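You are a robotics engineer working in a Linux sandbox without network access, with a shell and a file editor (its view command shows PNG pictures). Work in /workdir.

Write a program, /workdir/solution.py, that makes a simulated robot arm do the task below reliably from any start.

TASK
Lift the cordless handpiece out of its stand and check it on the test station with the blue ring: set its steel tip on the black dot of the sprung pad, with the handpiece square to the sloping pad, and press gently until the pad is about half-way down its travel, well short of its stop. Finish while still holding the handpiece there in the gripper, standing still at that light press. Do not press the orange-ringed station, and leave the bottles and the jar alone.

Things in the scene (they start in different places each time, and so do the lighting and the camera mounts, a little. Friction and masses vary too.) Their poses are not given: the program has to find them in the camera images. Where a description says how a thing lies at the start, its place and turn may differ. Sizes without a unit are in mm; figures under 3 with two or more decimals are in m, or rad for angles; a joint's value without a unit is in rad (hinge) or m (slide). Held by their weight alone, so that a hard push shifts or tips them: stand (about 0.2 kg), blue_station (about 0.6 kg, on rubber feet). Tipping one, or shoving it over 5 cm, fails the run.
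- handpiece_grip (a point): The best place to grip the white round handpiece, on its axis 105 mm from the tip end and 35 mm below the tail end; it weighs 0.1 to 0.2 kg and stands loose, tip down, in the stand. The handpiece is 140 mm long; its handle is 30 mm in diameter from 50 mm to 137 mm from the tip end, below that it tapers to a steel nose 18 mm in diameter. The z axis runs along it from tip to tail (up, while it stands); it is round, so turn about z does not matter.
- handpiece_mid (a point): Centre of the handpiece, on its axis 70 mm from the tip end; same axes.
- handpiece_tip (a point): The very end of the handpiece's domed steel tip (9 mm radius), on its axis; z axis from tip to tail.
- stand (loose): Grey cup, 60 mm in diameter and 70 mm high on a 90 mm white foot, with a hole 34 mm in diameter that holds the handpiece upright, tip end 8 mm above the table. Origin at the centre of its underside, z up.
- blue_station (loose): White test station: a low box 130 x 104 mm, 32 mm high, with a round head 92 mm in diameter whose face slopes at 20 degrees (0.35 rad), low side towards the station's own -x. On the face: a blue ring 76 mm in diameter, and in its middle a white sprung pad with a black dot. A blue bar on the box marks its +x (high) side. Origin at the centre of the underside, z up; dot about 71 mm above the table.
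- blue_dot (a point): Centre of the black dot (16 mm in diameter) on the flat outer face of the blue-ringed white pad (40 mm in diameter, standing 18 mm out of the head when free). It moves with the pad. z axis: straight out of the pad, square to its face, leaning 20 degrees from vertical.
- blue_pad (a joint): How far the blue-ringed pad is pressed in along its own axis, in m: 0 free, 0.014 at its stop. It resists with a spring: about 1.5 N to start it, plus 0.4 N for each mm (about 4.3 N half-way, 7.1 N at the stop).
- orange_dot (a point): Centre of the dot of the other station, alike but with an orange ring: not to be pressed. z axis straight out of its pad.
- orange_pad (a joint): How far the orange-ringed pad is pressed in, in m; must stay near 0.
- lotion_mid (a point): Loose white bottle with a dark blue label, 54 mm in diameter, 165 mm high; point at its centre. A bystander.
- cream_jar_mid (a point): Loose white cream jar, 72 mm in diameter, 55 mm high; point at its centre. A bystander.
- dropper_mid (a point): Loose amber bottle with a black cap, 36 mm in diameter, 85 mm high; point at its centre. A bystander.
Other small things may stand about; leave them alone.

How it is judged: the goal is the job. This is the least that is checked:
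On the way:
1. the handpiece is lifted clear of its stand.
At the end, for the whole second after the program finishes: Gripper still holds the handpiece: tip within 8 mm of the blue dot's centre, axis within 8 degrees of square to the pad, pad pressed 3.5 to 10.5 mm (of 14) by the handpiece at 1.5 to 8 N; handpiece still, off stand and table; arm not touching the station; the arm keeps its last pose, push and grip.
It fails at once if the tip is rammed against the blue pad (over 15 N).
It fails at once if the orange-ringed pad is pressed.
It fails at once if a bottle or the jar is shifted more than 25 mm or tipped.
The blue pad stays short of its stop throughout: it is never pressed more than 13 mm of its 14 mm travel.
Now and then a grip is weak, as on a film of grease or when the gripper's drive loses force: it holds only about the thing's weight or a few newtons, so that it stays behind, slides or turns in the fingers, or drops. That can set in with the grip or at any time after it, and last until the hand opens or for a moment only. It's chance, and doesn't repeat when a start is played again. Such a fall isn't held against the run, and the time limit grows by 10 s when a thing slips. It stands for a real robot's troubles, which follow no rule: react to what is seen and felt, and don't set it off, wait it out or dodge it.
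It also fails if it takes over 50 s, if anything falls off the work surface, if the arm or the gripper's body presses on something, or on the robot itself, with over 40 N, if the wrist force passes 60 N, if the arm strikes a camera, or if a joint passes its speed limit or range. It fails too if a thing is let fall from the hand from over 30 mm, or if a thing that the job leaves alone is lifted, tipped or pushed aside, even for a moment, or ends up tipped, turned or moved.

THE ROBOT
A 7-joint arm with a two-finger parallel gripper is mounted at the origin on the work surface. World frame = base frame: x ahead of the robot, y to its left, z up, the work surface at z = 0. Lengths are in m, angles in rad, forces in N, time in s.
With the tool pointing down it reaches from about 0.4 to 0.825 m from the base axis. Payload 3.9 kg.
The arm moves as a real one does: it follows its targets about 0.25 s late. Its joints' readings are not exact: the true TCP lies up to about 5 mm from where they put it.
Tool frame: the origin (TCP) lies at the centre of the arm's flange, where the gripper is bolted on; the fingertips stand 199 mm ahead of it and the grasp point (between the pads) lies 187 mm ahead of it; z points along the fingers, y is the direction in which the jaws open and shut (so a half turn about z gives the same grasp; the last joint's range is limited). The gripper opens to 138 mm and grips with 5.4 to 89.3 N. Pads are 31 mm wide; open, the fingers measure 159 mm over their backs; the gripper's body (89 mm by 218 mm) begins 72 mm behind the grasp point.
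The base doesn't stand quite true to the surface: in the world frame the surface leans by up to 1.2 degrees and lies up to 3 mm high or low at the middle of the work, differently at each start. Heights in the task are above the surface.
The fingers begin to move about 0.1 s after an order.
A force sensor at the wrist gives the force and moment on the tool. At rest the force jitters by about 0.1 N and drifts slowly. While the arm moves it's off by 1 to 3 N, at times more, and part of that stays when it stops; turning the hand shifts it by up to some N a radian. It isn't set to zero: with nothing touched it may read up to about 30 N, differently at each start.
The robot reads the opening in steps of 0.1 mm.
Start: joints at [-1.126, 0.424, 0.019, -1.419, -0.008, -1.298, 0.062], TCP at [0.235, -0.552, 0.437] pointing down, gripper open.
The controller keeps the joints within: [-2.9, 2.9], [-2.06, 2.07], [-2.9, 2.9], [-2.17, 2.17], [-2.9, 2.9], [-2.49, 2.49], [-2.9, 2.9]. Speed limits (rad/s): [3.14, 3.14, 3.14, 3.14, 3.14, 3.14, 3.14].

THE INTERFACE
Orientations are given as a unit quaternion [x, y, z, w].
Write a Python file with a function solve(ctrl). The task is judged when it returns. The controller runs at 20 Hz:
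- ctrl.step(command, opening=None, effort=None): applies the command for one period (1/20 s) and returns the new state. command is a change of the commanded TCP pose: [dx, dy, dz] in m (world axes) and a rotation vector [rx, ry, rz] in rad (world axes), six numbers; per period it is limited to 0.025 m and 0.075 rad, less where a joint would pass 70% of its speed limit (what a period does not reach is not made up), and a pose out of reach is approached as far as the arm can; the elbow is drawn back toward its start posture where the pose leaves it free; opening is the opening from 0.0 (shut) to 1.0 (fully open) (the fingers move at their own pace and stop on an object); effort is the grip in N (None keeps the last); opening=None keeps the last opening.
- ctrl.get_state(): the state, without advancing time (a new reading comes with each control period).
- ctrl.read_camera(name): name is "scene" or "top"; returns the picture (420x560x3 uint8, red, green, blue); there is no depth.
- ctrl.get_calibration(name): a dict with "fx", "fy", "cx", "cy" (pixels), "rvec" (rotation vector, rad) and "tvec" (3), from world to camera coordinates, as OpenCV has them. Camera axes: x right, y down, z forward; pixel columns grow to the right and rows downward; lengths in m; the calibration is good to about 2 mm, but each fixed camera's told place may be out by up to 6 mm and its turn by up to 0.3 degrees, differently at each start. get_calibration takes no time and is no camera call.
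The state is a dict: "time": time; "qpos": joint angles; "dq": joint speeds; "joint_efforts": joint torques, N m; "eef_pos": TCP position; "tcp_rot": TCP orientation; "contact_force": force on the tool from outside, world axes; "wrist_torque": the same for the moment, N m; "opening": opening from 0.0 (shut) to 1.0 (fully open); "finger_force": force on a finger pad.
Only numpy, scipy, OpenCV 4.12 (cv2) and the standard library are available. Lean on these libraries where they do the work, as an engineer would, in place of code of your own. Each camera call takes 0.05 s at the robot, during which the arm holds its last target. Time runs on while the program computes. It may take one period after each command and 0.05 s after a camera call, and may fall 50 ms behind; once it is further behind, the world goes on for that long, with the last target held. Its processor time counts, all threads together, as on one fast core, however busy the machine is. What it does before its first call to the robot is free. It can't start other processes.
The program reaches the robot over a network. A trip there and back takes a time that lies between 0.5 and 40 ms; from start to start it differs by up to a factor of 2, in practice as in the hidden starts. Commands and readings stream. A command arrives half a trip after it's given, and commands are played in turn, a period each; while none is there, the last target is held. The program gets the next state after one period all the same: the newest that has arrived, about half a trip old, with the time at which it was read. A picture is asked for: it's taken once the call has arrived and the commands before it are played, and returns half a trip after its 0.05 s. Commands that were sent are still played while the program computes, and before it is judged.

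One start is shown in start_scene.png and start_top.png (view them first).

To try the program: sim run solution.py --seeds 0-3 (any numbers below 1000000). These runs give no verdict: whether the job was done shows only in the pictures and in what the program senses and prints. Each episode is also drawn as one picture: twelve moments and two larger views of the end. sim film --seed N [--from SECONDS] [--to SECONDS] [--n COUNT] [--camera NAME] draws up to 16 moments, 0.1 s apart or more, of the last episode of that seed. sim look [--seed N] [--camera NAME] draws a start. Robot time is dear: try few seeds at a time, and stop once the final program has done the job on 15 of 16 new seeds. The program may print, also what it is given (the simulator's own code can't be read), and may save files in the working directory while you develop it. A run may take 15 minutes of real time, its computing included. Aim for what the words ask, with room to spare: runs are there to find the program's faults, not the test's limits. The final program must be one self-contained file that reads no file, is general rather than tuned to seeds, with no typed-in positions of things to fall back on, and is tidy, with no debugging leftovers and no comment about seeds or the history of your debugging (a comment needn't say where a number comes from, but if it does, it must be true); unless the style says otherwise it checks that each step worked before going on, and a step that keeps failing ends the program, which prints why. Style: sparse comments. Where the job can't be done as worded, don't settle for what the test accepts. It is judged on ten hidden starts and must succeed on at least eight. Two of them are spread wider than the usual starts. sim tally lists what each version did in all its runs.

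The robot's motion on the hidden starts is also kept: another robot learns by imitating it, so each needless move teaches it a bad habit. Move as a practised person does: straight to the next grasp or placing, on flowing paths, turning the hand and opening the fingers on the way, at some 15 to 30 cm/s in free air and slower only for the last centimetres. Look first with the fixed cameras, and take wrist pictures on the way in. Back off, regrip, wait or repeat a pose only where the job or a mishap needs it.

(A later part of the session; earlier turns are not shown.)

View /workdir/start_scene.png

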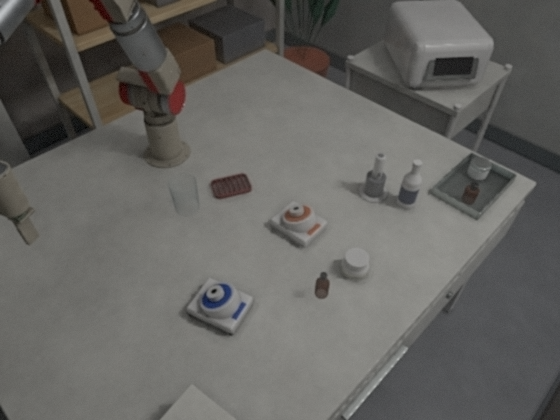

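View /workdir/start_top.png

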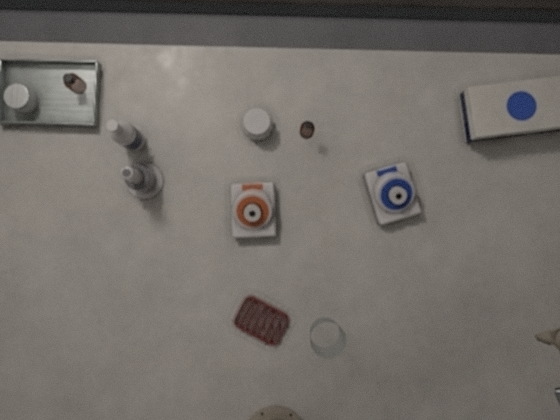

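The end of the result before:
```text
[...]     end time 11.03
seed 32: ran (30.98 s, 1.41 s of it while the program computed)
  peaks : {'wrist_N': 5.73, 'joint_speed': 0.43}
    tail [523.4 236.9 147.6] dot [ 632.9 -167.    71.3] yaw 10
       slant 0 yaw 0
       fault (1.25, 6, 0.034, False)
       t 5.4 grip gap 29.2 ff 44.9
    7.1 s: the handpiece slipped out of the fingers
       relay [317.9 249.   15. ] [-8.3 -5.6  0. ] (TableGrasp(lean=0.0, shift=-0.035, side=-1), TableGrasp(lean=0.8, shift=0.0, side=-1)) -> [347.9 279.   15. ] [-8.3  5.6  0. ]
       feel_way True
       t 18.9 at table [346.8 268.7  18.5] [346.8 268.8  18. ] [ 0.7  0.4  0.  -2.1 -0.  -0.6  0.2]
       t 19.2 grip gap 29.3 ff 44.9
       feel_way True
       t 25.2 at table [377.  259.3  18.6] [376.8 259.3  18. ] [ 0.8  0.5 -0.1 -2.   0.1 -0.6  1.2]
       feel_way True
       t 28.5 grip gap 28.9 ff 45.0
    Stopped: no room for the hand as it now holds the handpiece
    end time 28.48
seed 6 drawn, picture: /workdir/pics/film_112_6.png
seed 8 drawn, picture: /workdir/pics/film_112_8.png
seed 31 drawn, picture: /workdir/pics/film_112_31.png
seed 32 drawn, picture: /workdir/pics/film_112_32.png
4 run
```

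```bash
cd /workdir && cat -n solution.py | sed -n 1,520p
```

```bash
cd /workdir && cat -n solution.py | sed -n 520,1060p
```

```text
     1	"""Lifts the handpiece from its stand and holds its tip, lightly pressed, on the blue station's pad."""
     2	from functools import cached_property
     3	from itertools import product
     4	from typing import NamedTuple
     5	
     6	import cv2
     7	import numpy as np
     8	from scipy.optimize import least_squares, minimize
     9	from scipy.spatial.distance import cdist
    10	from scipy.spatial.transform import Rotation
    11	
    12	cv2.setNumThreads(1)
    13	
    14	DT = 0.05
    15	UP = np.array([0.0, 0.0, 1.0])
    16	UNSEEN = np.full(2, np.nan)
    17	START_TCP = np.array([0.235, -0.552, 0.437])
    18	TCP_TO_GRASP = 0.187
    19	JAW_SPAN = 0.138
    20	JAWS_OPEN, JAWS_NARROW = 0.074, 0.054
    21	GRIP_FORCE, LIGHT_GRIP, HARD_GRIP = 45.0, 8.0, 85.0
    22	SHOULDER, WRIST_TO_GRASP, REACH = np.array([0.0, 0.0, 0.234]), 0.331, (0.46, 0.87)
    23	FREE_SPEED, NEAR_SPEED, PRESS_SPEED, TURN_SPEED = 0.28, 0.06, 0.012, 0.9
    24	
    25	LENGTH, GRIP_TO_TIP, HANDLE_RADIUS = 0.14, 0.105, 0.015
    26	TAIL_HEIGHT, STAND_HEIGHT, DOT_HEIGHT = 0.148, 0.07, 0.071
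    27	BOTTLE_HEIGHT, LABEL_HEIGHT = 0.165, 0.04
    28	SLOPE = 0.35
    29	PAD_PRELOAD, PAD_STIFFNESS, HALF_WAY = 1.5, 400.0, 0.007
    30	GIVE = 0.001  # extra travel, for the give in arm and grip
    31	PRESS_LIMIT = 5.2
    32	LIFT, HOVER, TRAVEL_HEIGHT = 0.13, 0.05, 0.25
    33	TAIL_LEANS, OTHER_LEANS = (0.8, 0.62), (0.0, 0.25, -0.2, -0.4, -0.6, -0.8)
    34	ATTEMPTS = 4
    35	
    36	
    37	class Failure(Exception):
    38	    """The job cannot go on."""
    39	
    40	
    41	class Dropped(Exception):
    42	    """The handpiece is not in the fingers."""
    43	
    44	
    45	class Slipping(Exception):
    46	    """The handpiece is held, but gives way in the fingers."""
    47	
    48	
    49	class Pose(NamedTuple):
    50	    """The hand's grasp point and orientation."""
    51	    point: np.ndarray
    52	    rot: Rotation
    53	
    54	    def place(self, local):
    55	        return self.point + self.rot.apply(local)
    56	
    57	    @property
    58	    def wrist(self):
    59	        """The wrist's centre as seen from the shoulder."""
    60	        return self.place([0, 0, -WRIST_TO_GRASP]) - SHOULDER
    61	
    62	    @property
    63	    def overreach(self):
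    64	        """How far the wrist lies outside the arm's easy reach."""
    65	        reach = np.linalg.norm(self.wrist)
    66	        return max(REACH[0] - reach, reach - REACH[1], 0.0)
    67	
    68	
    69	def unit(v):
    70	    return v / np.linalg.norm(v)
    71	
    72	
    73	def level(yaw):
    74	    return np.array([np.cos(yaw), np.sin(yaw), 0.0])
    75	
    76	
    77	def heading(v):
    78	    return np.arctan2(v[1], v[0])
    79	
    80	
    81	def hand_down(yaw):
    82	    return Rotation.from_euler("xz", [np.pi, yaw])
    83	
    84	
    85	def circle(centre, axis, radius):
    86	    first = unit(np.cross(axis, np.eye(3)[np.argmin(np.abs(axis))]))
    87	    angles = np.linspace(0, 2 * np.pi, 24, endpoint=False)[:, None]
    88	    return centre + radius * (np.cos(angles) * first + np.sin(angles) * np.cross(axis, first))
    89	
    90	
    91	def tube(origin, axis, start, end, radius):
    92	    return np.vstack([circle(origin + z * axis, axis, radius) for z in (start, end)])
    93	
    94	
    95	def box(low, high):
    96	    return np.array(np.meshgrid(*zip(low, high))).reshape(3, -1).T
    97	
    98	
    99	def distance_to_segment(points, a, b):
   100	    along = np.clip((points - a) @ (b - a) / max((b - a) @ (b - a), 1e-9), 0, 1)
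   101	    return np.linalg.norm(points - a - along[:, None] * (b - a), axis=1)
   102	
   103	
   104	def pad_normal(yaw):
   105	    return Rotation.from_euler("yz", [-SLOPE, yaw]).apply(UP)
   106	
   107	
   108	# Models are lists of convex parts, (points, shade), in the order in which they are painted.
   109	
   110	def stand_model(tail):
   111	    foot = tail - TAIL_HEIGHT * UP
   112	    return [(tube(foot, UP, 0, 0.006, 0.046), 0.8), (circle(foot + 0.006 * UP, UP, 0.044), 1.0),
   113	            (tube(foot, UP, 0.006, STAND_HEIGHT, 0.03), 0.55), (tube(foot, UP, STAND_HEIGHT, 0.145, 0.015), 0.85),
   114	            (circle(tail - 0.002 * UP, UP, 0.0145), 1.1), (circle(tail, UP, 0.0095), 0.6)]
   115	
   116	
   117	def station_model(dot, yaw):
   118	    """Bar, head, ring and pad, shaded by how blue they are."""
   119	    normal = pad_normal(yaw)
   120	    bar = dot + Rotation.from_euler("z", yaw).apply(box([0.058, -0.025, -0.039], [0.073, 0.025, -0.039]))
   121	    face = circle(dot - 0.018 * normal, normal, 0.046)
   122	    head = np.vstack([face, face * [1, 1, 0] + bar[0, 2] * UP])
   123	    return [(bar, 1.0), (head, 0.0), (circle(dot - 0.018 * normal, normal, 0.038), 1.0),
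   124	            (tube(dot, normal, -0.018, 0, 0.02), 0.0)]
   125	
   126	
   127	def lying_model(grip, axis, camera):
   128	    tip = grip - GRIP_TO_TIP * axis
   129	    shadow = np.vstack([circle(tip + 0.01 * axis, UP, 0.011), tube(tip, axis, 0.05, LENGTH, 0.019)]) - 0.004 * UP
   130	    taper = np.vstack([circle(tip + 0.028 * axis, axis, 0.011), circle(tip + 0.05 * axis, axis, HANDLE_RADIUS)])
   131	    parts = [(tube(tip, axis, 0.002, 0.028, 0.009), 0.6), (taper, 1.0),
   132	             (tube(tip, axis, 0.05, 0.0525, HANDLE_RADIUS), 0.6), (tube(tip, axis, 0.0525, 0.138, HANDLE_RADIUS), 1.0)]
   133	    glint = tube(tip + 0.005 * UP, axis, 0.008, 0.026, 0.0025)
   134	    return [(shadow, 0.75), *(parts if (camera.centre - grip) @ axis > 0 else parts[::-1]), (glint, 1.0)]
   135	
   136	
   137	def hand_shapes(hand):
   138	    """Fingers and body when shut on the handle."""
   139	    return [hand.place(box([-0.016, 0.014, -0.08], [0.016, 0.028, 0.012])),
   140	            hand.place(box([-0.016, -0.028, -0.08], [0.016, -0.014, 0.012])),
   141	            hand.place(box([-0.045, -0.11, -0.16], [0.045, 0.11, -0.065]))]
   142	
   143	
   144	class Camera:
   145	    def __init__(self, cal):
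   146	        self.K = np.array([[cal["fx"], 0, cal["cx"]], [0, cal["fy"], cal["cy"]], [0, 0, 1]])
   147	        self.R = Rotation.from_rotvec(np.array(cal["rvec"])).as_matrix()
   148	        self.centre = -self.R.T @ np.array(cal["tvec"])
   149	
   150	    def mounted(self, error):
   151	        return self.centre + error[:3], self.R @ cv2.Rodrigues(error[3:])[0]
   152	
   153	    def project(self, points, error=None):
   154	        centre, R = (self.centre, self.R) if error is None else self.mounted(error)
   155	        rays = (points - centre) @ (self.K @ R).T
   156	        return rays[..., :2] / rays[..., 2:]
   157	
   158	    def at_height(self, pixel, z):
   159	        ray = self.R.T @ np.linalg.solve(self.K, [*pixel, 1])
   160	        return self.centre + ray * (z - self.centre[2]) / ray[2]
   161	
   162	    def scale(self, point):
   163	        """Pixels per metre."""
   164	        return float(self.K[0, 0] / (self.R[2] @ (point - self.centre)))
   165	
   166	    def sample(self, image, points):
   167	        x, y = np.clip(np.rint(self.project(points)), 0, np.array(image.shape[::-1]) - 1).astype(int).T
   168	        return image[y, x]
   169	
   170	    def paint(self, canvas, points, shade, corner=0.0, zoom=1):
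   171	        outline = ((self.project(points) - corner + 0.5) * zoom - 0.5) * 16
   172	        cv2.fillConvexPoly(canvas, cv2.convexHull(np.rint(outline).astype(np.int32)), shade, shift=4)
   173	
   174	
   175	def detail(image):
   176	    return image - cv2.GaussianBlur(image, (0, 0), 2.5)
   177	
   178	
   179	class View:
   180	    """A picture, with brightness and colour taken relative to the table's."""
   181	
   182	    def __init__(self, camera, picture):
   183	        self.camera, self.picture = camera, picture
   184	        rgb = picture.astype(np.float32)
   185	        rgb /= np.median(rgb[150:300:4, 150:400:4], axis=(0, 1))
   186	        self.grey = rgb.mean(2)
   187	        self.blue = np.clip((rgb[..., 2] - rgb[..., :2].mean(2)) / (self.grey + 0.3), 0, 0.4)
   188	
   189	    def brightness(self, pixel):
   190	        """Relative to the surroundings."""
   191	        spot, around = (cv2.getRectSubPix(self.grey, (size, size), pixel).mean() for size in (3, 41))
   192	        return spot / around
   193	
   194	    def change_from(self, backdrop, ignored):
   195	        change, mask = self.grey - backdrop.grey, np.zeros(self.grey.shape, np.uint8)
   196	        self.camera.paint(mask, ignored, 1)
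   197	        change[cv2.dilate(mask, np.ones((5, 5))) > 0] = 0
   198	        return change
   199	
   200	    def things(self):
   201	        """A mask of what stands out from the table."""
   202	        edges = np.abs(detail(cv2.GaussianBlur(self.grey, (0, 0), 0.8))) > 0.022
   203	        edges &= cv2.blur(edges.astype(np.float32), (5, 5)) > 0.2
   204	        mask = cv2.morphologyEx(edges.astype(np.uint8), cv2.MORPH_CLOSE, np.ones((13, 13)))
   205	        for contour in cv2.findContours(mask, cv2.RETR_LIST, cv2.CHAIN_APPROX_SIMPLE)[0]:
   206	            if cv2.contourArea(contour) < 900:
   207	                cv2.drawContours(mask, [contour], 0, 1, cv2.FILLED)
   208	        return cv2.morphologyEx(mask, cv2.MORPH_OPEN, np.ones((5, 5)))
   209	
   210	    def peaks(self, image, spacing, floor, z):
   211	        """Local maxima around the robot, strongest first, as points at height z."""
   212	        found = np.argwhere((image == cv2.dilate(image, np.ones((spacing, spacing)))) & (image > floor))
   213	        points = [self.camera.at_height(peak[::-1], z) for peak in sorted(found, key=lambda p: -image[tuple(p)])]
   214	        return [p for p in points if 0.22 < np.hypot(p[0], p[1]) < 0.9]
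   215	
   216	    def dark_spots(self, z):
   217	        smooth = cv2.GaussianBlur(self.grey, (0, 0), 0.8) + 0.01
   218	        closed = cv2.morphologyEx(smooth, cv2.MORPH_CLOSE, cv2.getStructuringElement(cv2.MORPH_ELLIPSE, (11, 11)))
   219	        return self.peaks(cv2.GaussianBlur(1 - smooth / closed, (0, 0), 1.2), 5, 0.08, z)
   220	
   221	    def match(self, image, model, base, reach):
   222	        """The best correlation of a model with the image within reach pixels, and the shift that gives it."""
   223	        pixels = self.camera.project(np.vstack([points for points, _ in model]))
   224	        size = int(np.ptp(pixels, axis=0).max()) + 6
   225	        middle = (pixels.min(0) + pixels.max(0)) / 2
   226	        canvas = np.full((size * 4, size * 4), base, np.float32)
   227	        for points, shade in model:
   228	            self.camera.paint(canvas, points, shade, middle - (size - 1) / 2, zoom=4)
   229	        painted = cv2.GaussianBlur(cv2.resize(canvas, (size, size), interpolation=cv2.INTER_AREA), (0, 0), 0.7)
   230	        seen = cv2.getRectSubPix(image, (size + 2 * reach,) * 2, tuple(middle))
   231	        _, score, _, at = cv2.minMaxLoc(cv2.matchTemplate(detail(seen), detail(painted), cv2.TM_CCOEFF_NORMED))
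   232	        return score, np.array(at) - reach
   233	
   234	    def disc_centre(self, point, normal, radius, shift=0.0):
   235	        """The sub-pixel centre of a dark disc that is expected at point; if glare hides it, the expected pixel."""
   236	        guess = pixel = self.camera.project(point) + shift
   237	        spread = np.cov(self.camera.project(circle(point, normal, radius)).T) * 0.7 + 0.15 * np.eye(2)
   238	        grid = np.dstack(np.mgrid[-5:6, -5:6][::-1])
   239	        window = np.exp(-0.5 * (grid @ np.linalg.inv(spread) * grid).sum(2))
   240	        for _ in range(8):
   241	            patch = cv2.getRectSubPix(self.grey, (11, 11), tuple(pixel))
   242	            weight = np.clip(np.percentile(patch[window > 0.05], 70) - patch, 0, None) * window + 1e-9
   243	            pixel = pixel + 1.3 * np.tensordot(weight, grid, 2) / weight.sum()
   244	        dark = patch[5, 5] < 0.92 * np.percentile(patch[window > 0.05], 70)
   245	        return pixel if dark and np.linalg.norm(pixel - guess) < 2.2 else guess
   246	
   247	
   248	def find_tail(top, scene):
   249	    """Where the tail of the standing handpiece shows in both views, or None."""
   250	    best, pixels = 0.8, None
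   251	    spots = top.dark_spots(TAIL_HEIGHT)
   252	    # The tail's cap is one of the spots, unless glare hides it: then the spots on the cup must do.
   253	    for reach in (1, 12):
   254	        for spot in spots:
   255	            above, shift = top.match(top.grey, stand_model(spot), 1.0, reach)
   256	            if above < 0.33:
   257	                continue
   258	            point = top.camera.at_height(top.camera.project(spot) + shift, TAIL_HEIGHT)
   259	            aside, shift = scene.match(scene.grey, stand_model(point), 1.0, reach=10)
   260	            if above + aside > best:
   261	                best = above + aside
   262	                pixels = [top.disc_centre(point, UP, 0.0095),
   263	                          scene.disc_centre(point, UP, 0.0095, shift) if aside > 0.3 else UNSEEN]
   264	        if best > 1.0:
   265	            break
   266	    return pixels
   267	
   268	
   269	def find_dot(top, scene):
   270	    """Where the blue station's dot shows in both views, and the station's yaw; or None."""
   271	    def fit(point, yaw, reach, first_part=0):
   272	        score, shift = top.match(top.blue, station_model(point, yaw)[first_part:], 0.0, reach)
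   273	        return score, top.camera.at_height(top.camera.project(point) + shift, DOT_HEIGHT), yaw
   274	
   275	    def best(fits):
   276	        return max(fits, key=lambda result: result[0])
   277	
   278	    patches = top.peaks(cv2.GaussianBlur(top.blue, (0, 0), 10), 21, 0.01, DOT_HEIGHT)[:8]
   279	    if not patches:
   280	        return None
   281	    _, point, _ = best(fit(patch, 0.0, reach=18, first_part=1) for patch in patches)
   282	    _, point, yaw = best(fit(point, yaw, reach=4) for yaw in np.arange(-np.pi, np.pi, 0.2))
   283	    top_pixel = top.disc_centre(point, UP, 0.008)
   284	    point = top.camera.at_height(top_pixel, DOT_HEIGHT)
   285	    above, _, yaw = best(fit(point, yaw + turn, reach=0) for turn in np.arange(-0.16, 0.17, 0.02))
   286	    if above < 0.45:
   287	        return None
   288	    aside, shift = scene.match(scene.blue, station_model(point, yaw), 0.0, reach=10)
   289	    scene_pixel = scene.camera.project(point) + shift if aside > 0.4 else UNSEEN
   290	    if aside > 0.4 and unit(scene.camera.centre - point) @ pad_normal(yaw) > 0.25:
   291	        scene_pixel = scene.disc_centre(point, pad_normal(yaw), 0.008, shift)
   292	    return [top_pixel, scene_pixel], yaw
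   293	
   294	
   295	def find_lying(views, backdrops, z, vacated):
   296	    """Grip point and axis of the handpiece lying with its axis at about height z, or None."""
   297	    top, scene = views
   298	    top_change, scene_change = (view.change_from(backdrop, vacated) for view, backdrop in zip(views, backdrops))
   299	
   300	    def best_of(middle, yaws, reach):
   301	        def attempt(yaw):
   302	            model = lying_model(middle + (GRIP_TO_TIP - LENGTH / 2) * level(yaw), level(yaw), top.camera)
   303	            return *top.match(top_change, model, 1.0, reach), yaw
   304	
   305	        score, shift, yaw = max(map(attempt, yaws), key=lambda result: result[0])
   306	        return score, top.camera.at_height(top.camera.project(middle) + shift, z), yaw
   307	
   308	    amount = cv2.GaussianBlur(np.minimum(np.abs(detail(top_change)), 0.1) ** 2, (0, 0), 10)
   309	    best, found = 0.55, None
   310	    for place, first in product(top.peaks(amount, 41, 1.5 * np.median(amount), z)[:5], (0, np.pi)):
   311	        _, middle, yaw = best_of(place, first + np.arange(0, np.pi, 0.12), reach=24)
   312	        above, middle, yaw = best_of(middle, yaw + np.arange(-0.09, 0.1, 0.03), reach=2)
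   313	        grip, axis = middle + (GRIP_TO_TIP - LENGTH / 2) * level(yaw), level(yaw)
   314	        aside, _ = scene.match(scene_change, lying_model(grip, axis, scene.camera), 1.0, reach=4)
   315	        if above + aside > best:
   316	            best, found = above + aside, (grip, axis)
   317	    return found
   318	
   319	
   320	def triangulate(cameras, pixels, heights):
   321	    """Points of known height above the table, found together with the table's lean and the cameras'
   322	    mounting errors. The cameras are corrected by what is found."""
   323	    def residuals(v):
   324	        errors, table, points = v[:12].reshape(2, 6), v[12:15], v[15:].reshape(-1, 3)
   325	        surface = table[0] + (points[:, :2] - points[:, :2].mean(0)) @ table[1:]
   326	        seen = np.stack([camera.project(points, error) for camera, error in zip(cameras, errors)], axis=1)
   327	        return np.r_[(errors / np.repeat([0.003, 0.0025], 3)).ravel(), table / [0.0022, 0.009, 0.009],
   328	                     np.nan_to_num(seen - pixels).ravel() / 0.3, (points[:, 2] - surface - heights) / 0.001]
   329	
   330	    guesses = [cameras[0].at_height(pair[0], z) for pair, z in zip(pixels, heights)]
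   331	    v = least_squares(residuals, np.r_[np.zeros(15), np.ravel(guesses)], method="lm").x
   332	    for camera, error in zip(cameras, v[:12].reshape(2, 6)):
   333	        camera.centre, camera.R = camera.mounted(error)
   334	    return v[15:].reshape(-1, 3)
   335	
   336	
   337	def find_tall_things(scene, known):
   338	    """The lotion bottle by its label: every patch of blue outside the known models counts as tall."""
   339	    covered = np.zeros(scene.blue.shape, np.uint8)
   340	    for points, _ in known:
   341	        scene.camera.paint(covered, points, 1)
   342	    blue = (cv2.GaussianBlur(scene.blue, (0, 0), 1.0) > 0.045) & (cv2.dilate(covered, np.ones((7, 7))) == 0)
   343	    _, _, stats, centres = cv2.connectedComponentsWithStats(blue.astype(np.uint8))
   344	    points = [scene.camera.at_height(c, LABEL_HEIGHT)[:2] for c in centres[1:][stats[1:, cv2.CC_STAT_AREA] > 25]]
   345	    return np.reshape(points, (-1, 2))
   346	
   347	
   348	class Room:
   349	    """Where the hand can go: within reach, and not into anything that showed on the table at the start."""
   350	    FINGERS = np.mgrid[-0.016:0.017:0.008, -0.038:0.039:0.0076, -0.07:0.013:0.01025].reshape(3, -1).T
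   351	    BODY = np.mgrid[-0.045:0.046:0.01, -0.11:0.111:0.01, -0.192:-0.07:0.02].reshape(3, -1).T
   352	
   353	    def __init__(self, top, scene, table, tall):
   354	        self.top, self.scene, self.table, self.tall = top.camera, scene.camera, table, tall
   355	        self.from_above, self.from_aside = top.things(), scene.things()
   356	        labels = cv2.connectedComponents(self.from_above)[1]
   357	        dark = top.grey < 0.6 * cv2.blur(top.grey, (41, 41))
   358	        self.opaque = (np.bincount(labels.ravel(), dark.ravel()) > 10)[labels]
   359	
   360	    def clear(self, points):
   361	        """A point is taken if both cameras say so; glass may show from above only."""
   362	        points = points[points[:, 2] < self.table + BOTTLE_HEIGHT + 0.012]
   363	        glassy = ~self.top.sample(self.opaque, points) & (points[:, 2] < self.table + 0.125)
   364	        taken = self.top.sample(self.from_above, points) & (glassy | self.scene.sample(self.from_aside, points))
   365	        return not taken.any() and not (cdist(points[:, :2], self.tall) < 0.045).any()
   366	
   367	    @staticmethod
   368	    def twist(hand):
   369	        """About how far the last joint is turned."""
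   370	        upright = Rotation.align_vectors([-UP], [hand.rot.apply(UP)])[0] * hand.rot
   371	        angle = heading(upright.apply([1, 0, 0])) - heading(hand.wrist)
   372	        return (angle + np.pi) % (2 * np.pi) - np.pi
   373	
   374	    def fits(self, hand):
   375	        return (hand.overreach < 0.02 and abs(heading(hand.wrist)) < 1.7 and np.linalg.norm(hand.wrist[:2]) > 0.3
   376	                and self.clear(hand.place(np.vstack([self.FINGERS, self.BODY]))) and abs(self.twist(hand)) < 2.1)
   377	
   378	
   379	class TableGrasp(NamedTuple):
   380	    """A grasp of the lying handpiece: the hand's lean and shift towards its tail, and which way round it is."""
   381	    lean: float
   382	    shift: float
   383	    side: int
   384	
   385	    def hand(self, grip, axis):
   386	        rot = Rotation.from_rotvec(self.lean * np.cross(UP, axis)) * hand_down(heading(self.side * axis))
   387	        lowest = 0.012 * np.cos(self.lean) + 0.0155 * abs(np.sin(self.lean))
   388	        return Pose(grip + self.shift * axis + (lowest + 0.006 - HANDLE_RADIUS) * UP, rot)
   389	
   390	
   391	class Overlay:
   392	    """Tests how well the handpiece, at a given pose, explains how a picture differs from its backdrop."""
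   393	
   394	    def __init__(self, camera, picture, backdrop, around, hidden):
   395	        self.camera = camera
   396	        pixels, size = camera.project(around), np.array(picture.shape[1::-1])
   397	        low = np.clip(pixels.min(0) - 8, 0, size - 16).astype(int)
   398	        high = np.clip(pixels.max(0) + 9, 16, size).astype(int)
   399	        window = np.s_[low[1]:high[1], low[0]:high[0]]
   400	        self.y, self.x = np.mgrid[window].astype(np.float32)
   401	        self.picture, self.backdrop = picture[window].astype(np.float32), backdrop[window].astype(np.float32)
   402	        free = np.ones(self.x.shape, np.float32)
   403	        for points in hidden:
   404	            camera.paint(free, points, 0.0, low)
   405	        self.free = cv2.erode(free, np.ones((5, 5)))[..., None]
   406	        self.support = cv2.blur(self.free, (9, 9))[..., None] + 1e-3
   407	        self.change = float((self.sharp(self.picture - self.backdrop) ** 2).sum()) + 1
   408	
   409	    def sharp(self, layers):
   410	        """Takes out soft shadows and what is hidden."""
   411	        smooth = cv2.blur(layers * self.free, (9, 9)) / self.support
   412	        return ((layers - smooth) * self.free).reshape(-1, layers.shape[2])
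   413	
   414	    def misfit(self, tip, axis):
   415	        """The share of the difference that is left unexplained; the shading is fitted freely."""
   416	        a, b = self.camera.project(tip + np.outer([0.009, 0.09], axis)).astype(np.float32)
   417	        scale, stretch = self.camera.scale(tip + 0.04 * axis), float(np.linalg.norm(b - a)) / 0.081
   418	        (dx, dy), x, y = unit(b - a), self.x - a[0], self.y - a[1]
   419	        along, across = 0.009 + (x * dx + y * dy) / stretch, (x * dy - y * dx) / scale
   420	        radius = np.interp(along, [0.027, 0.029, 0.05], [0.009, 0.011, HANDLE_RADIUS]).astype(np.float32)
   421	        beyond = (along - np.clip(along, 0.009, 0.132)) * (stretch / scale)
   422	        cover = np.clip((radius - np.hypot(across, beyond)) * scale / 2 + 0.5, 0, 1)
   423	        side = np.clip(across / radius, -1, 1)
   424	        along += float(unit(self.camera.centre - tip) @ axis) * radius * np.sqrt(1 - side ** 2) * (scale / stretch)
   425	        bands = [cover * np.clip((along - z) * stretch / 2 + 0.5, 0, 1) for z in (0.028, 0.05, 0.053, 0.134)]
   426	        layers = [cover, cover * side, *bands, bands[0] * side, bands[0] * side ** 2, bands[0] * along * 10]
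   427	        stack = self.sharp(np.dstack([self.picture - self.backdrop * (1 - cover[..., None]), *layers]))
   428	        gram = (stack.T @ stack).astype(float)
   429	        shades = np.linalg.solve(gram[3:, 3:] + 1e-3 * np.eye(len(layers)), gram[3:, :3])
   430	        return (np.trace(gram[:3, :3] - gram[:3, 3:] @ shades) + 1) / self.change
   431	
   432	
   433	class Sighting:
   434	    """The held handpiece in one picture: how far across, along and turned it lies, and how surely."""
   435	    PIVOT = 0.035
   436	    SHORTFALL = 0.001  # pictures put the tip about this far short of where it is felt
   437	    STEPS = np.array([0.003, 0.004, 0.08])
   438	    FLOORS = np.array([0.25, 0.35, 0.25])
   439	
   440	    def __init__(self, overlay, hand, guesses):
   441	        self.hand = hand
   442	        tip, self.axis = min(guesses, key=lambda guess: overlay.misfit(*guess))
   443	        self.pivot = tip + self.PIVOT * self.axis
   444	        sight = unit(overlay.camera.centre - self.pivot)
   445	        self.across = unit(np.cross(sight, self.axis))
   446	        self.to_picture = np.linalg.inv(np.column_stack([self.across, self.axis, sight]))[:2]
   447	
   448	        def cost(v):
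   449	            across, along, turn = v * self.STEPS
   450	            axis = unit(self.axis + turn * self.across)
   451	            pivot = self.pivot + across * self.across + along * self.axis
   452	            return np.log(overlay.misfit(pivot - self.PIVOT * axis, axis))
   453	
   454	        options = {"initial_simplex": np.eye(4, 3, -1), "xatol": 0.08, "fatol": np.inf, "maxfev": 90}
   455	        fit = minimize(cost, np.zeros(3), method="Nelder-Mead", options=options)
   456	        rise = np.array([min(cost(fit.x + step), cost(fit.x - step)) - fit.fun for step in 1.5 * np.eye(3)])
   457	        self.found, self.misfit = fit.x, np.exp(fit.fun)
   458	        self.sigma = np.hypot(self.FLOORS, 0.2 / np.sqrt(np.maximum(rise, 1e-3)))
   459	
   460	    def residuals(self, tip, axis):
   461	        """For a tip and an axis given in the hand's frame."""
   462	        offset = self.to_picture @ (self.hand.place(tip + (self.PIVOT + self.SHORTFALL) * axis) - self.pivot)
   463	        turn = np.arctan2(*(self.to_picture @ self.hand.rot.apply(axis)))
   464	        return (np.r_[offset, turn] / self.STEPS - self.found) / self.sigma
   465	
   466	
   467	class Touch(NamedTuple):
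   468	    """The hand's pose when the tip met the pad."""
   469	    hand: Pose
   470	    dot: np.ndarray
   471	    normal: np.ndarray
   472	
   473	    def residuals(self, tip, _axis):
   474	        return np.array([(self.hand.place(tip) - self.dot) @ self.normal / 0.0008])
   475	
   476	
   477	class Hold:
   478	    """How the handpiece lies in the hand: an offset, which takes up the errors of arm and cameras too,
   479	    and how far it has slid along its axis and turned between the pads."""
   480	    FIRM = np.array([0.0025, 0.0035, 0.0016, 0.0005, 0.005])
   481	    ROUGH = np.array([0.0035, 0.0035, 0.003, 0.003, 0.04])
   482	    SLIPPED = np.array([0.0025, 0.0035, 0.0016, 0.016, 0.15])
   483	
   484	    def __init__(self, hand, grip, axis, rough):
   485	        x, _, z = hand.rot.inv().apply(grip - hand.point)
   486	        towards_tip = hand.rot.inv().apply(-axis)
   487	        self.slant = np.arctan2(towards_tip[0], towards_tip[2])
   488	        self.expected = np.array([x, 0, z, 0, self.slant])
   489	        self.values, self.spread = self.expected, self.ROUGH if rough else self.FIRM
   490	        self.clues = []
   491	
   492	    def in_hand(self, values=None):
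   493	        """Tip and axis in the hand's frame."""
   494	        *offset, slide, turn = self.values if values is None else values
   495	        axis = -np.array([np.sin(turn), 0, np.cos(turn)])
   496	        return offset - (GRIP_TO_TIP + slide) * axis, axis
   497	
   498	    def in_world(self, hand, values=None):
   499	        tip, axis = self.in_hand(values)
   500	        return hand.place(tip), hand.rot.apply(axis)
   501	
   502	    def hand_for(self, tip, axis, rot):
   503	        """The hand's pose, turned as little as may be from rot, that puts the handpiece at tip and axis."""
   504	        local_tip, local_axis = self.in_hand()
   505	        rot = Rotation.align_vectors([axis], [rot.apply(local_axis)])[0] * rot
   506	        return Pose(tip - rot.apply(local_tip), rot)
   507	
   508	    def guesses(self, hand, slides, turns):
   509	        return [self.in_world(hand, self.values + [0, 0, 0, slide, turn]) for slide in slides for turn in turns]
   510	
   511	    def fit(self, clues, spread, chance):
   512	        """The likeliest values under one prior: minus the log evidence, the values, the worst residual."""
   513	        def residuals(v):
   514	            tip, axis = self.in_hand(self.expected + v * spread)
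   515	            return np.concatenate([v, *(clue.residuals(tip, axis) for clue in clues)])
   516	
   517	        fit = least_squares(residuals, np.zeros(5), method="lm", ftol=1e-3)
   518	        surprise = fit.cost + np.linalg.slogdet(fit.jac.T @ fit.jac)[1] / 2 - np.log(chance)
   519	        return surprise, self.expected + fit.x * spread, np.abs(fit.fun[5:]).max()
   520
```

```text
   520	
   521	    def learn(self, clue, slip_chance):
   522	        """Takes in a sighting or a touch. Earlier clues are dropped if it contradicts them; tells if they stood."""
   523	        priors = (self.spread, 1 - slip_chance), (np.maximum(self.spread, self.SLIPPED), slip_chance)
   524	        for clues in (self.clues + [clue], [clue]):
   525	            _, self.values, worst = min((self.fit(clues, *prior) for prior in priors), key=lambda fit: fit[0])
   526	            if worst < 3:
   527	                break
   528	        kept, self.clues = len(clues) > len(self.clues), clues
   529	        return kept
   530	
   531	
   532	class Arm:
   533	    """Plays smooth moves that may overlap, and keeps track of the commanded pose."""
   534	
   535	    def __init__(self, ctrl):
   536	        self.ctrl, self.state = ctrl, ctrl.get_state()
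   537	        self.command = Pose(START_TCP - TCP_TO_GRASP * UP, hand_down(heading(self.hand.rot.apply([1, 0, 0]))))
   538	        self.plan = np.zeros((0, 6))
   539	        self.jaws, self.effort, self.holding = JAW_SPAN, GRIP_FORCE, False
   540	
   541	    @property
   542	    def hand(self):
   543	        rot = Rotation.from_quat(self.state["tcp_rot"])
   544	        return Pose(self.state["eef_pos"] + rot.apply([0, 0, TCP_TO_GRASP]), rot)
   545	
   546	    @property
   547	    def goal(self):
   548	        rot = self.command.rot
   549	        for turn in self.plan[self.plan[:, 3:].any(axis=1), 3:]:
   550	            rot = Rotation.from_rotvec(turn) * rot
   551	        return Pose(self.command.point + self.plan[:, :3].sum(0), rot)
   552	
   553	    @property
   554	    def force(self):
   555	        return np.array(self.state["contact_force"])
   556	
   557	    @property
   558	    def gap(self):
   559	        return self.state["opening"] * JAW_SPAN
   560	
   561	    @property
   562	    def felt_weak(self):
   563	        return self.effort == HARD_GRIP
   564	
   565	    def glide(self, point, rot=None, speed=FREE_SPEED, overlap=0.0, ramp=0.5):
   566	        """Adds a move to the plan, to begin overlap seconds before the plan ends."""
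   567	        goal = self.goal
   568	        move = point - goal.point
   569	        turn = np.zeros(3) if rot is None else (rot * goal.rot.inv()).as_rotvec()
   570	        cruise = max(np.linalg.norm(move) / speed, np.linalg.norm(turn) / TURN_SPEED, DT)
   571	        shares = np.convolve(np.ones(int(np.ceil(cruise / DT))), np.hanning(round(ramp / DT) + 2)[1:-1])
   572	        first = max(len(self.plan) - round(overlap / DT), 0)
   573	        self.plan = np.pad(self.plan, ((0, max(first + len(shares) - len(self.plan), 0)), (0, 0)))
   574	        self.plan[first:first + len(shares)] += np.outer(shares / shares.sum(), np.r_[move, turn])
   575	
   576	    def tick(self, extra=0.0):
   577	        step, self.plan = self.plan[:1].sum(0), self.plan[1:]
   578	        before = self.command
   579	        self.command = Pose(before.point + step[:3] + extra, Rotation.from_rotvec(step[3:]) * before.rot)
   580	        tcp_move = self.command.place([0, 0, -TCP_TO_GRASP]) - before.place([0, 0, -TCP_TO_GRASP])
   581	        self.state = self.ctrl.step(np.r_[tcp_move, step[3:]], opening=self.jaws / JAW_SPAN, effort=self.effort)
   582	        if self.holding and self.gap < 0.02:
   583	            self.holding = False
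   584	            self.brake()
   585	            raise Dropped("the handpiece slipped out of the fingers")
   586	        if self.holding and self.effort == GRIP_FORCE and self.state["finger_force"] < 0.75 * GRIP_FORCE:
   587	            self.effort = HARD_GRIP
   588	
   589	    def brake(self):
   590	        self.plan = np.outer([0.75, 0.5, 0.25], self.plan[:1].sum(0))
   591	
   592	    def feel_way(self, point, speed):
   593	        """Moves to a point unless something is met first; tells whether it got there."""
   594	        self.glide(point, speed=speed, ramp=0.2)
   595	        free = self.force
   596	        for _ in range(len(self.plan) + 5):
   597	            self.tick()
   598	            if np.linalg.norm(self.force - free) > 6.0:
   599	                self.plan = self.plan[:0]
   600	                self.tick(self.hand.point - self.command.point + 0.002 * UP)
   601	                return False
   602	        return True
   603	
   604	    def release(self, jaws):
   605	        self.holding, self.jaws, self.effort = False, jaws, GRIP_FORCE
   606	        for _ in range(10):
   607	            self.tick()
   608	            if self.gap > 0.04:
   609	                return
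   610	        raise Failure("the fingers do not open")
   611	
   612	    def settle(self, tolerance):
   613	        """Ends the plan and lets the arm catch up, making good what the controller did not reach."""
   614	        for _ in range(3):
   615	            while len(self.plan):
   616	                self.tick()
   617	            for _ in range(20):
   618	                if np.linalg.norm(self.hand.point - self.command.point) < tolerance:
   619	                    return
   620	                self.tick()
   621	            goal, self.command = self.command, self.hand
   622	            self.glide(*goal, speed=NEAR_SPEED)
   623	        raise Failure("the arm does not reach its goal")
   624	
   625	    def photograph(self, name):
   626	        """A picture and the hand's pose when it was taken."""
   627	        before = self.hand
   628	        picture = self.ctrl.read_camera(name)
   629	        self.state = self.ctrl.get_state()
   630	        return picture, Pose((before.point + self.hand.point) / 2, self.hand.rot)
   631	
   632	
   633	class PadFeel:
   634	    """Finds where the pad was met by fitting its spring to the forces felt on the way in."""
   635	
   636	    def __init__(self):
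   637	        self.depths, self.forces = [], []
   638	        self.touch = self.free_force = None
   639	
   640	    @staticmethod
   641	    def spring(depth):
   642	        return (depth > 0) * (PAD_PRELOAD + PAD_STIFFNESS * depth)
   643	
   644	    def add(self, depth, force):
   645	        self.depths.append(depth)
   646	        self.forces.append(force)
   647	
   648	    def judge(self):
   649	        recent = np.array(self.depths) > self.depths[-1] - 0.02
   650	        depths, forces = np.array(self.depths)[recent], np.array(self.forces)[recent]
   651	        if len(depths) < 7:
   652	            return
   653	        touches = (depths[2:-3] + depths[3:-2]) / 2
   654	        rest = forces - self.spring(depths - touches[:, None])
   655	        best = np.argmin(rest.var(axis=1))
   656	        free = forces[depths <= touches[best]]
   657	        met = len(free) and rest[best].var() < 0.7 * forces.var() and np.mean(forces[-3:]) - free.mean() > 1.2
   658	        self.touch, self.free_force = (touches[best], free.mean()) if met else (None, None)
   659	
   660	
   661	class Job:
   662	    def __init__(self, ctrl):
   663	        self.arm = Arm(ctrl)
   664	        self.home = self.arm.command
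   665	        self.cameras = {name: Camera(ctrl.get_calibration(name)) for name in ("top", "scene")}
   666	        self.hold = None
   667	        for _ in range(3):
   668	            self.backdrops = self.look()
   669	            tail, station = find_tail(*self.backdrops), find_dot(*self.backdrops)
   670	            if tail and station:
   671	                break
   672	        else:
   673	            raise Failure("cannot see the " + ("blue station" if tail else "handpiece in its stand"))
   674	        dot, yaw = station
   675	        self.tail, self.dot = triangulate(list(self.cameras.values()), np.array([tail, dot]), [TAIL_HEIGHT, DOT_HEIGHT])
   676	        self.first_tail, self.normal = self.tail, pad_normal(yaw)
   677	        self.table = (self.tail[2] - TAIL_HEIGHT + self.dot[2] - DOT_HEIGHT) / 2
   678	        self.vacated = tube(self.tail, UP, STAND_HEIGHT - TAIL_HEIGHT, 0, 0.018)
   679	        self.tall = find_tall_things(self.backdrops[1], station_model(self.dot, yaw) + stand_model(self.tail)[2:])
   680	
   681	    @cached_property
   682	    def room(self):
   683	        return Room(*self.backdrops, self.table, self.tall)
   684	
   685	    def look(self):
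   686	        return [View(camera, self.arm.photograph(name)[0]) for name, camera in self.cameras.items()]
   687	
   688	    def run(self):
   689	        fetch = self.take_from_stand
   690	        for _ in range(ATTEMPTS):
   691	            try:
   692	                fetch()
   693	                self.press()
   694	                return
   695	            except (Slipping, Dropped) as mishap:
   696	                print(f"{self.arm.state['time']:.1f} s: {mishap}")
   697	                fetch = self.regrip_in_stand if isinstance(mishap, Slipping) else self.retrieve
   698	        raise Failure(f"the handpiece was not held firmly in {ATTEMPTS} tries")
   699	
   700	    # Taking and carrying
   701	
   702	    def grip(self, grip, axis, rough):
   703	        arm = self.arm
   704	        arm.jaws, arm.effort = 0.0, GRIP_FORCE
   705	        for _ in range(20):
   706	            before = arm.gap
   707	            arm.tick()
   708	            if arm.gap < 0.04 and abs(arm.gap - before) < 0.0003:
   709	                break
   710	        if abs(arm.gap - 2 * HANDLE_RADIUS) > 0.004:
   711	            raise Dropped(f"the fingers stopped at {arm.gap * 1000:.0f} mm, not on the handle")
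   712	        arm.holding = True
   713	        self.hold = Hold(arm.hand, grip, axis, rough)
   714	
   715	    def rot_at_stand(self, grip):
   716	        """Upright, unless a slant is needed to keep stand and pad in reach, or a turn to keep off the bottle."""
   717	        def cost(hand):
   718	            hold = Hold(hand, grip, UP, rough=False)
   719	            poses = [hand, Pose(grip + LIFT * UP, hand.rot), hold.hand_for(self.dot, self.normal, hand.rot)]
   720	            points = hand.place(np.vstack([box([-0.016, -0.048, 0.012], [0.016, 0.048, 0.012]), Room.BODY]))
   721	            low = points[points[:, 2] < self.table + BOTTLE_HEIGHT + 0.012, :2]
   722	            return sum(pose.overreach for pose in poses) + 5 * max(0.055 - cdist(low, self.tall).min(initial=1), 0)
   723	
   724	        tried = []
   725	        for slant, yaw in sorted(product(np.arange(-4, 10) * 0.05, (0, -0.4, 0.4, -0.8, 0.8)),
   726	                                 key=lambda angles: abs(angles[0]) + abs(angles[1])):
   727	            rot = Rotation.from_euler("yz", [slant, yaw]) * hand_down(0.0)
   728	            tried.append((cost(Pose(grip, rot)), rot))
   729	            if tried[-1][0] == 0:
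   730	                break
   731	        return min(tried, key=lambda option: option[0])[1]
   732	
   733	    def take_from_stand(self):
   734	        arm = self.arm
   735	        grip = self.tail - (LENGTH - GRIP_TO_TIP) * UP
   736	        rot = self.rot_at_stand(grip)
   737	        arm.jaws = JAWS_OPEN
   738	        away = arm.goal.point - grip
   739	        if away[2] > 0.05 and np.linalg.norm(away[:2]) > 0.012:
   740	            arm.glide(grip + 0.1 * UP, rot, overlap=0.2)
   741	        arm.glide(grip, rot, speed=0.15, overlap=0.35)
   742	        arm.settle(0.0025)
   743	        self.grip(grip, UP, rough=self.hold is not None)
   744	        arm.glide(grip + LIFT * UP, speed=0.22)
   745	        while len(arm.plan) > 9:
   746	            arm.tick()
   747	            if arm.felt_weak:
   748	                arm.brake()
   749	                raise Slipping("the grip has gone weak")
   750	
   751	    def carry(self, tip, axis):
   752	        """Plans the way to a pose of the handpiece, over the bottle if that stands in the way."""
   753	        arm = self.arm
   754	        start = arm.goal
   755	        end = self.hold.hand_for(tip, axis, start.rot)
   756	        if abs(self.hold.slant) > 0.6:
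   757	            end = self.spin_to_fit(tip, axis, end)
   758	        if (distance_to_segment(self.tall, start.point[:2], tip[:2]) < 0.075).any():
   759	            clear = self.table + BOTTLE_HEIGHT + 0.05 + GRIP_TO_TIP
   760	            arm.glide(start.point + max(clear - start.point[2], 0) * UP, speed=0.22, overlap=0.45)
   761	            arm.glide(end.point + max(clear - end.point[2], 0) * UP, end.rot, overlap=0.45)
   762	            arm.glide(end.point, speed=0.15, overlap=0.45)
   763	        else:
   764	            arm.glide(*end, overlap=0.45)
   765	
   766	    def spin_to_fit(self, tip, axis, hand):
   767	        """For a slanting hold: turns the hand about the handpiece until it has room and does not hide it."""
   768	        sight, twist = unit(self.cameras["scene"].centre - tip), self.room.twist(self.arm.goal)
   769	        for spin in sorted(np.arange(-2.4, 2.5, 0.2), key=abs):
   770	            option = self.hold.hand_for(tip, axis, Rotation.from_rotvec(spin * axis) * hand.rot)
   771	            lower = Pose(option.point - HOVER * axis, option.rot)
   772	            behind = option.rot.apply(-UP)
   773	            if (behind[2] > 0.6 and behind @ sight < 0.7 and self.room.fits(lower)
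   774	                    and abs(self.room.twist(option) - twist) < 2.6):
   775	                return option
   776	        raise Failure("no room for the hand as it now holds the handpiece")
   777	
   778	    # Aiming and pressing
   779	
   780	    def sight(self, wide):
   781	        """Corrects the hold from a picture; returns how far that moved the tip."""
   782	        picture, hand = self.arm.photograph("scene")
   783	        hold = self.hold
   784	        if wide:
   785	            guesses = hold.guesses(hand, np.arange(-0.018, 0.046, 0.009), np.arange(-0.42, 0.43, 0.06))
   786	        else:
   787	            guesses = hold.guesses(hand, np.arange(-0.009, 0.028, 0.009), np.arange(-0.12, 0.13, 0.06))
   788	        around = np.array([tip for tip, _ in guesses] + [hand.point])
   789	        overlay = Overlay(self.cameras["scene"], picture, self.backdrops[1].picture, around,
   790	                          hand_shapes(hand) + [self.vacated])
   791	        sighting = Sighting(overlay, hand, guesses)
   792	        before = hold.in_hand()[0]
   793	        if sighting.misfit < 0.85:
   794	            self.learn(sighting)
   795	        return np.linalg.norm(hold.in_hand()[0] - before)
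   796	
   797	    def learn(self, clue):
   798	        return self.hold.learn(clue, slip_chance=0.7 if self.arm.felt_weak else 0.15)
   799	
   800	    def aim(self, tip, axis):
   801	        """Arrives above a target and learns there how the handpiece lies; tells whether it stays put."""
   802	        for _ in range(3):
   803	            self.arm.settle(0.004)
   804	            if self.sight(wide=True) < 0.012:
   805	                return True
   806	            self.bring(tip, axis)
   807	        return False
   808	
   809	    def bring(self, tip, axis, speed=NEAR_SPEED, **pace):
   810	        self.arm.glide(*self.hold.hand_for(tip, axis, self.arm.goal.rot), speed=speed, **pace)
   811	
   812	    def depth(self, hand, tip=None):
   813	        """How far the tip is past the free pad's face."""
   814	        return (self.dot - hand.place(self.hold.in_hand()[0] if tip is None else tip)) @ self.normal
   815	
   816	    def meet_pad(self):
   817	        """Goes in until the pad is half-way down by the travel since it was met.
   818	        Returns the hand's pose at the touch and the force before it, or None."""
   819	        arm, feel, looked = self.arm, PadFeel(), False
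   820	        tip = self.hold.in_hand()[0]
   821	        self.bring(self.dot + 0.016 * self.normal, self.normal, ramp=0.3)
   822	        for _ in range(160):
   823	            if not looked and feel.touch is None and self.depth(arm.hand) > -0.0145:
   824	                self.sight(wide=False)
   825	                height = max(-self.depth(arm.goal), 0.006)
   826	                self.bring(self.dot + height * self.normal, self.normal, overlap=1.0, ramp=0.3)
   827	                looked = True
   828	            feel.add(self.depth(arm.hand, tip), arm.force @ self.normal)
   829	            creeping = looked or self.depth(arm.hand) > -0.0185
   830	            if creeping:
   831	                feel.judge()
   832	            if feel.touch is None:
   833	                to_go = 0.012 - self.depth(arm.hand)
   834	            else:
   835	                to_go = feel.touch + HALF_WAY + GIVE - self.depth(arm.hand, tip)
   836	            ahead = self.depth(arm.goal) - self.depth(arm.hand)
   837	            if to_go < 0.001:
   838	                break
   839	            if feel.touch is not None and feel.forces[-1] - feel.free_force > PRESS_LIMIT:
   840	                arm.tick(ahead * self.normal)
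   841	                break
   842	            pace = PRESS_SPEED if creeping or len(arm.plan) <= 3 else 0.0
   843	            arm.tick(-self.normal * np.clip(to_go - ahead, 0, pace * DT))
   844	        if feel.touch is None:
   845	            return None
   846	        back = (self.depth(arm.hand, tip) - feel.touch) * self.normal
   847	        return Pose(arm.hand.point + back, arm.hand.rot), feel.free_force
   848	
   849	    def resting_force(self):
   850	        """A grip that has felt weak is watched for longer, as the press may ebb."""
   851	        forces = []
   852	        for _ in range(18 if self.arm.felt_weak else 6):
   853	            self.arm.tick()
   854	            forces.append(self.arm.force @ self.normal)
   855	        return np.mean(forces[-6:])
   856	
   857	    def centre_tip(self, touched):
   858	        """The touch tells what one camera cannot: the tip's place along the line of sight.
   859	        Mends a small miss; tells whether the handpiece then stands right."""
   860	        arm = self.arm
   861	        consistent = self.learn(Touch(touched, self.dot, self.normal))
   862	        tip, axis = self.hold.in_world(arm.goal)
   863	        miss = np.cross(self.normal, np.cross(self.dot - tip, self.normal))
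   864	        if not consistent or np.linalg.norm(miss) > 0.0065 or np.linalg.norm(axis - self.normal) > 0.07:
   865	            return False
   866	        if np.linalg.norm(miss) > 0.003:
   867	            arm.glide(arm.goal.point + miss, speed=PRESS_SPEED, ramp=0.2)
   868	            arm.settle(0.0015)
   869	        return True
   870	
   871	    def back_off(self):
   872	        arm = self.arm
   873	        arm.plan = arm.plan[:0]
   874	        arm.glide(arm.goal.point + 0.025 * self.normal, speed=NEAR_SPEED, ramp=0.3)
   875	        self.bring(self.dot + HOVER * self.normal, self.normal, overlap=0.3)
   876	
   877	    def press(self):
   878	        hover = self.dot + HOVER * self.normal
   879	        self.carry(hover, self.normal)
   880	        for _ in range(3):
   881	            if not self.aim(hover, self.normal):
   882	                raise Slipping("the handpiece keeps moving in the fingers")
   883	            met = self.meet_pad()
   884	            if met and self.centre_tip(met[0]):
   885	                return self.trim_press(met[1])
   886	            self.back_off()
   887	            if not met:
   888	                raise Slipping("the tip did not meet the pad")
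   889	        raise Slipping("the tip does not stay on the dot")
   890	
   891	    def trim_press(self, free_force):
   892	        """Checks the press by its force, which does not rise if the handpiece gives way."""
   893	        arm, wanted = self.arm, PadFeel.spring(HALF_WAY)
   894	        force = self.resting_force() - free_force
   895	        for _ in range(3):
   896	            if abs(force - wanted) < 0.8:
   897	                print(f"Holding the pad down with {force:.1f} N")
   898	                return
   899	            change = np.clip((wanted - force) / PAD_STIFFNESS, -0.003, 0.0025)
   900	            arm.glide(arm.goal.point - change * self.normal, speed=PRESS_SPEED, ramp=0.2)
   901	            arm.settle(0.0015)
   902	            before, force = force, self.resting_force() - free_force
   903	            if change > 0 and force - before < 0.4 * PAD_STIFFNESS * change:
   904	                break
   905	        self.back_off()
   906	        raise Slipping(f"the press stays at {force:.1f} N")
   907	
   908	    # Mishaps
   909	
   910	    def regrip_in_stand(self):
   911	        """Puts the handpiece back in its stand, lets go and takes it afresh."""
   912	        arm = self.arm
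   913	        seat = self.tail - LENGTH * UP
   914	        if np.linalg.norm((self.hold.in_world(arm.goal)[0] - seat)[:2]) > 0.02:
   915	            above = self.tail + 0.025 * UP
   916	            self.carry(above, UP)
   917	            self.hold.clues = []
   918	            self.aim(above, UP)
   919	            self.bring(seat + 0.076 * UP, UP, speed=0.15)
   920	            arm.settle(0.002)
   921	        home = self.hold.hand_for(seat + 0.001 * UP, UP, arm.goal.rot).point
   922	        height = arm.goal.point[2] - home[2]
   923	        if height > 0.05 and not arm.feel_way(home + 0.046 * UP, speed=0.025 if height < 0.08 else NEAR_SPEED):
   924	            raise Failure("the handpiece does not go back into its stand")
   925	        # It may have slid down: a light grip lets it slide back when it meets the bottom.
   926	        arm.effort = LIGHT_GRIP
   927	        arm.glide(home, speed=NEAR_SPEED, ramp=0.3)
   928	        arm.settle(0.003)
   929	        arm.release(JAWS_OPEN)
   930	        self.take_from_stand()
   931	
   932	    def still_standing(self):
   933	        """Whether the scene camera shows the handpiece in its stand; if so, notes where its tail now is."""
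   934	        scene = View(self.cameras["scene"], self.arm.photograph("scene")[0])
   935	        pixel = tuple(scene.camera.project(self.first_tail))
   936	        known = cv2.getRectSubPix(detail(self.backdrops[1].grey), (11, 11), pixel)
   937	        scores = cv2.matchTemplate(cv2.getRectSubPix(detail(scene.grey), (21, 21), pixel), known, cv2.TM_CCOEFF_NORMED)
   938	        _, score, _, at = cv2.minMaxLoc(scores)
   939	        hole = tuple(scene.camera.project(self.first_tail + (STAND_HEIGHT - TAIL_HEIGHT) * UP))
   940	        if score < 0.65 or scene.brightness(hole) < 0.78 * self.backdrops[1].brightness(hole):
   941	            return False
   942	        centre = scene.disc_centre(self.first_tail, UP, 0.0095, np.array(at) - 5)
   943	        self.tail = scene.camera.at_height(centre, self.tail[2])
   944	        return True
   945	
   946	    def retrieve(self):
   947	        """Takes the handpiece again after it stayed behind or fell."""
   948	        arm = self.arm
   949	        arm.jaws, arm.effort = JAWS_OPEN, GRIP_FORCE
   950	        point = arm.goal.point
   951	        arm.glide(np.r_[point[:2], max(point[2], self.tail[2] + 0.065)], speed=0.15, overlap=0.15, ramp=0.3)
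   952	        arm.settle(0.015)
   953	        if self.still_standing():
   954	            return self.take_from_stand()
   955	        self.rise()
   956	        arm.glide(*self.home, overlap=0.4)
   957	        arm.settle(0.005)
   958	        before = None
   959	        for _ in range(6):
   960	            lying = find_lying(self.look(), self.backdrops, self.table + HANDLE_RADIUS, self.vacated)
   961	            if lying and before and np.linalg.norm(lying[0] - before[0]) < 0.005:
   962	                return self.take_from_table(*lying)
   963	            if not lying and self.still_standing():
   964	                return self.take_from_stand()
   965	            before = lying or before
   966	        raise Failure("the fallen handpiece is not seen lying still")
   967	
   968	    def choose_grasp(self, grip, axis, leans, shifts):
   969	        for lean, shift in product(leans, shifts):
   970	            options = [TableGrasp(lean, shift, side) for side in (1, -1)]
   971	            options = [g for g in options if self.room.fits(g.hand(grip, axis))]
   972	            if options:
   973	                return min(options, key=lambda g: abs(self.room.twist(g.hand(grip, axis))))
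   974	        return None
   975	
   976	    def better_place(self, grip, axis, first, second):
   977	        """The nearest place and direction in which the first grasp can lay the handpiece for the second."""
   978	        twist = self.room.twist(first.hand(grip, axis))
   979	        shifts = np.arange(-0.3, 0.31, 0.03)
   980	        options = product(shifts, shifts, np.arange(-2.4, 2.5, 0.3))
   981	        for dx, dy, turn in sorted(options, key=lambda o: np.hypot(o[0], o[1]) + 0.08 * abs(o[2])):
   982	            place, direction = grip + [dx, dy, 0], level(heading(axis) + turn)
   983	            line, across = place + np.outer(np.arange(-0.12, 0.051, 0.01), direction), 0.025 * np.cross(UP, direction)
   984	            if not (0.3 < place[0] < 0.75 and self.room.clear(np.vstack([line - across, line, line + across]))):
   985	                continue
   986	            down, again = first.hand(place, direction), second.hand(place, direction)
   987	            if self.room.fits(again) and self.room.fits(down) and abs(self.room.twist(down) - twist) < 2.6:
   988	                return place, direction
   989	        raise Failure("there is no room to turn the fallen handpiece")
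   990	
   991	    def rise(self):
   992	        self.arm.glide(np.r_[self.arm.goal.point[:2], TRAVEL_HEIGHT])
   993	
   994	    def lower_to_table(self, hand):
   995	        arm = self.arm
   996	        arm.glide(np.r_[hand.point[:2], TRAVEL_HEIGHT], hand.rot, overlap=0.4)
   997	        arm.glide(hand.point + 0.008 * UP, speed=0.15, overlap=0.1)
   998	        arm.settle(0.002)
   999	        arm.feel_way(hand.point, speed=PRESS_SPEED)
  1000	
  1001	    def take_from_table(self, grip, axis):
  1002	        """Only a hand that leans to the tail can stand the handpiece on the pad. Where that grasp is out of
  1003	        reach or blocked, the handpiece is first laid down in a better place."""
  1004	        arm = self.arm
  1005	        arm.jaws = JAWS_NARROW
  1006	        grasp = self.choose_grasp(grip, axis, TAIL_LEANS, (0.0, 0.012, -0.012))
  1007	        if grasp:
  1008	            self.lower_to_table(grasp.hand(grip, axis))
  1009	        else:
  1010	            first = self.choose_grasp(grip, axis, OTHER_LEANS, (-0.02, 0.0, -0.035, 0.018))
  1011	            if not first:
  1012	                raise Failure("the fallen handpiece lies where the hand cannot get at it")
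  1013	            grasp = TableGrasp(TAIL_LEANS[0], 0.0, first.side)
  1014	            place, direction = self.better_place(grip, axis, first, grasp)
  1015	            self.lower_to_table(first.hand(grip, axis))
  1016	            self.grip(grip, axis, rough=True)
  1017	            self.rise()
  1018	            grip, axis = place, direction
  1019	            self.lower_to_table(first.hand(grip, axis))
  1020	            arm.release(JAWS_NARROW)
  1021	            hand = grasp.hand(grip, axis)
  1022	            arm.glide(hand.point + 0.006 * UP, hand.rot)
  1023	            arm.settle(0.002)
  1024	            arm.feel_way(hand.point, speed=PRESS_SPEED)
  1025	        self.grip(grip, axis, rough=True)
  1026	        self.rise()
  1027	
  1028	
  1029	def solve(ctrl):
  1030	    try:
  1031	        Job(ctrl).run()
  1032	    except Failure as failure:
  1033	        print(f"Stopped: {failure}")
```

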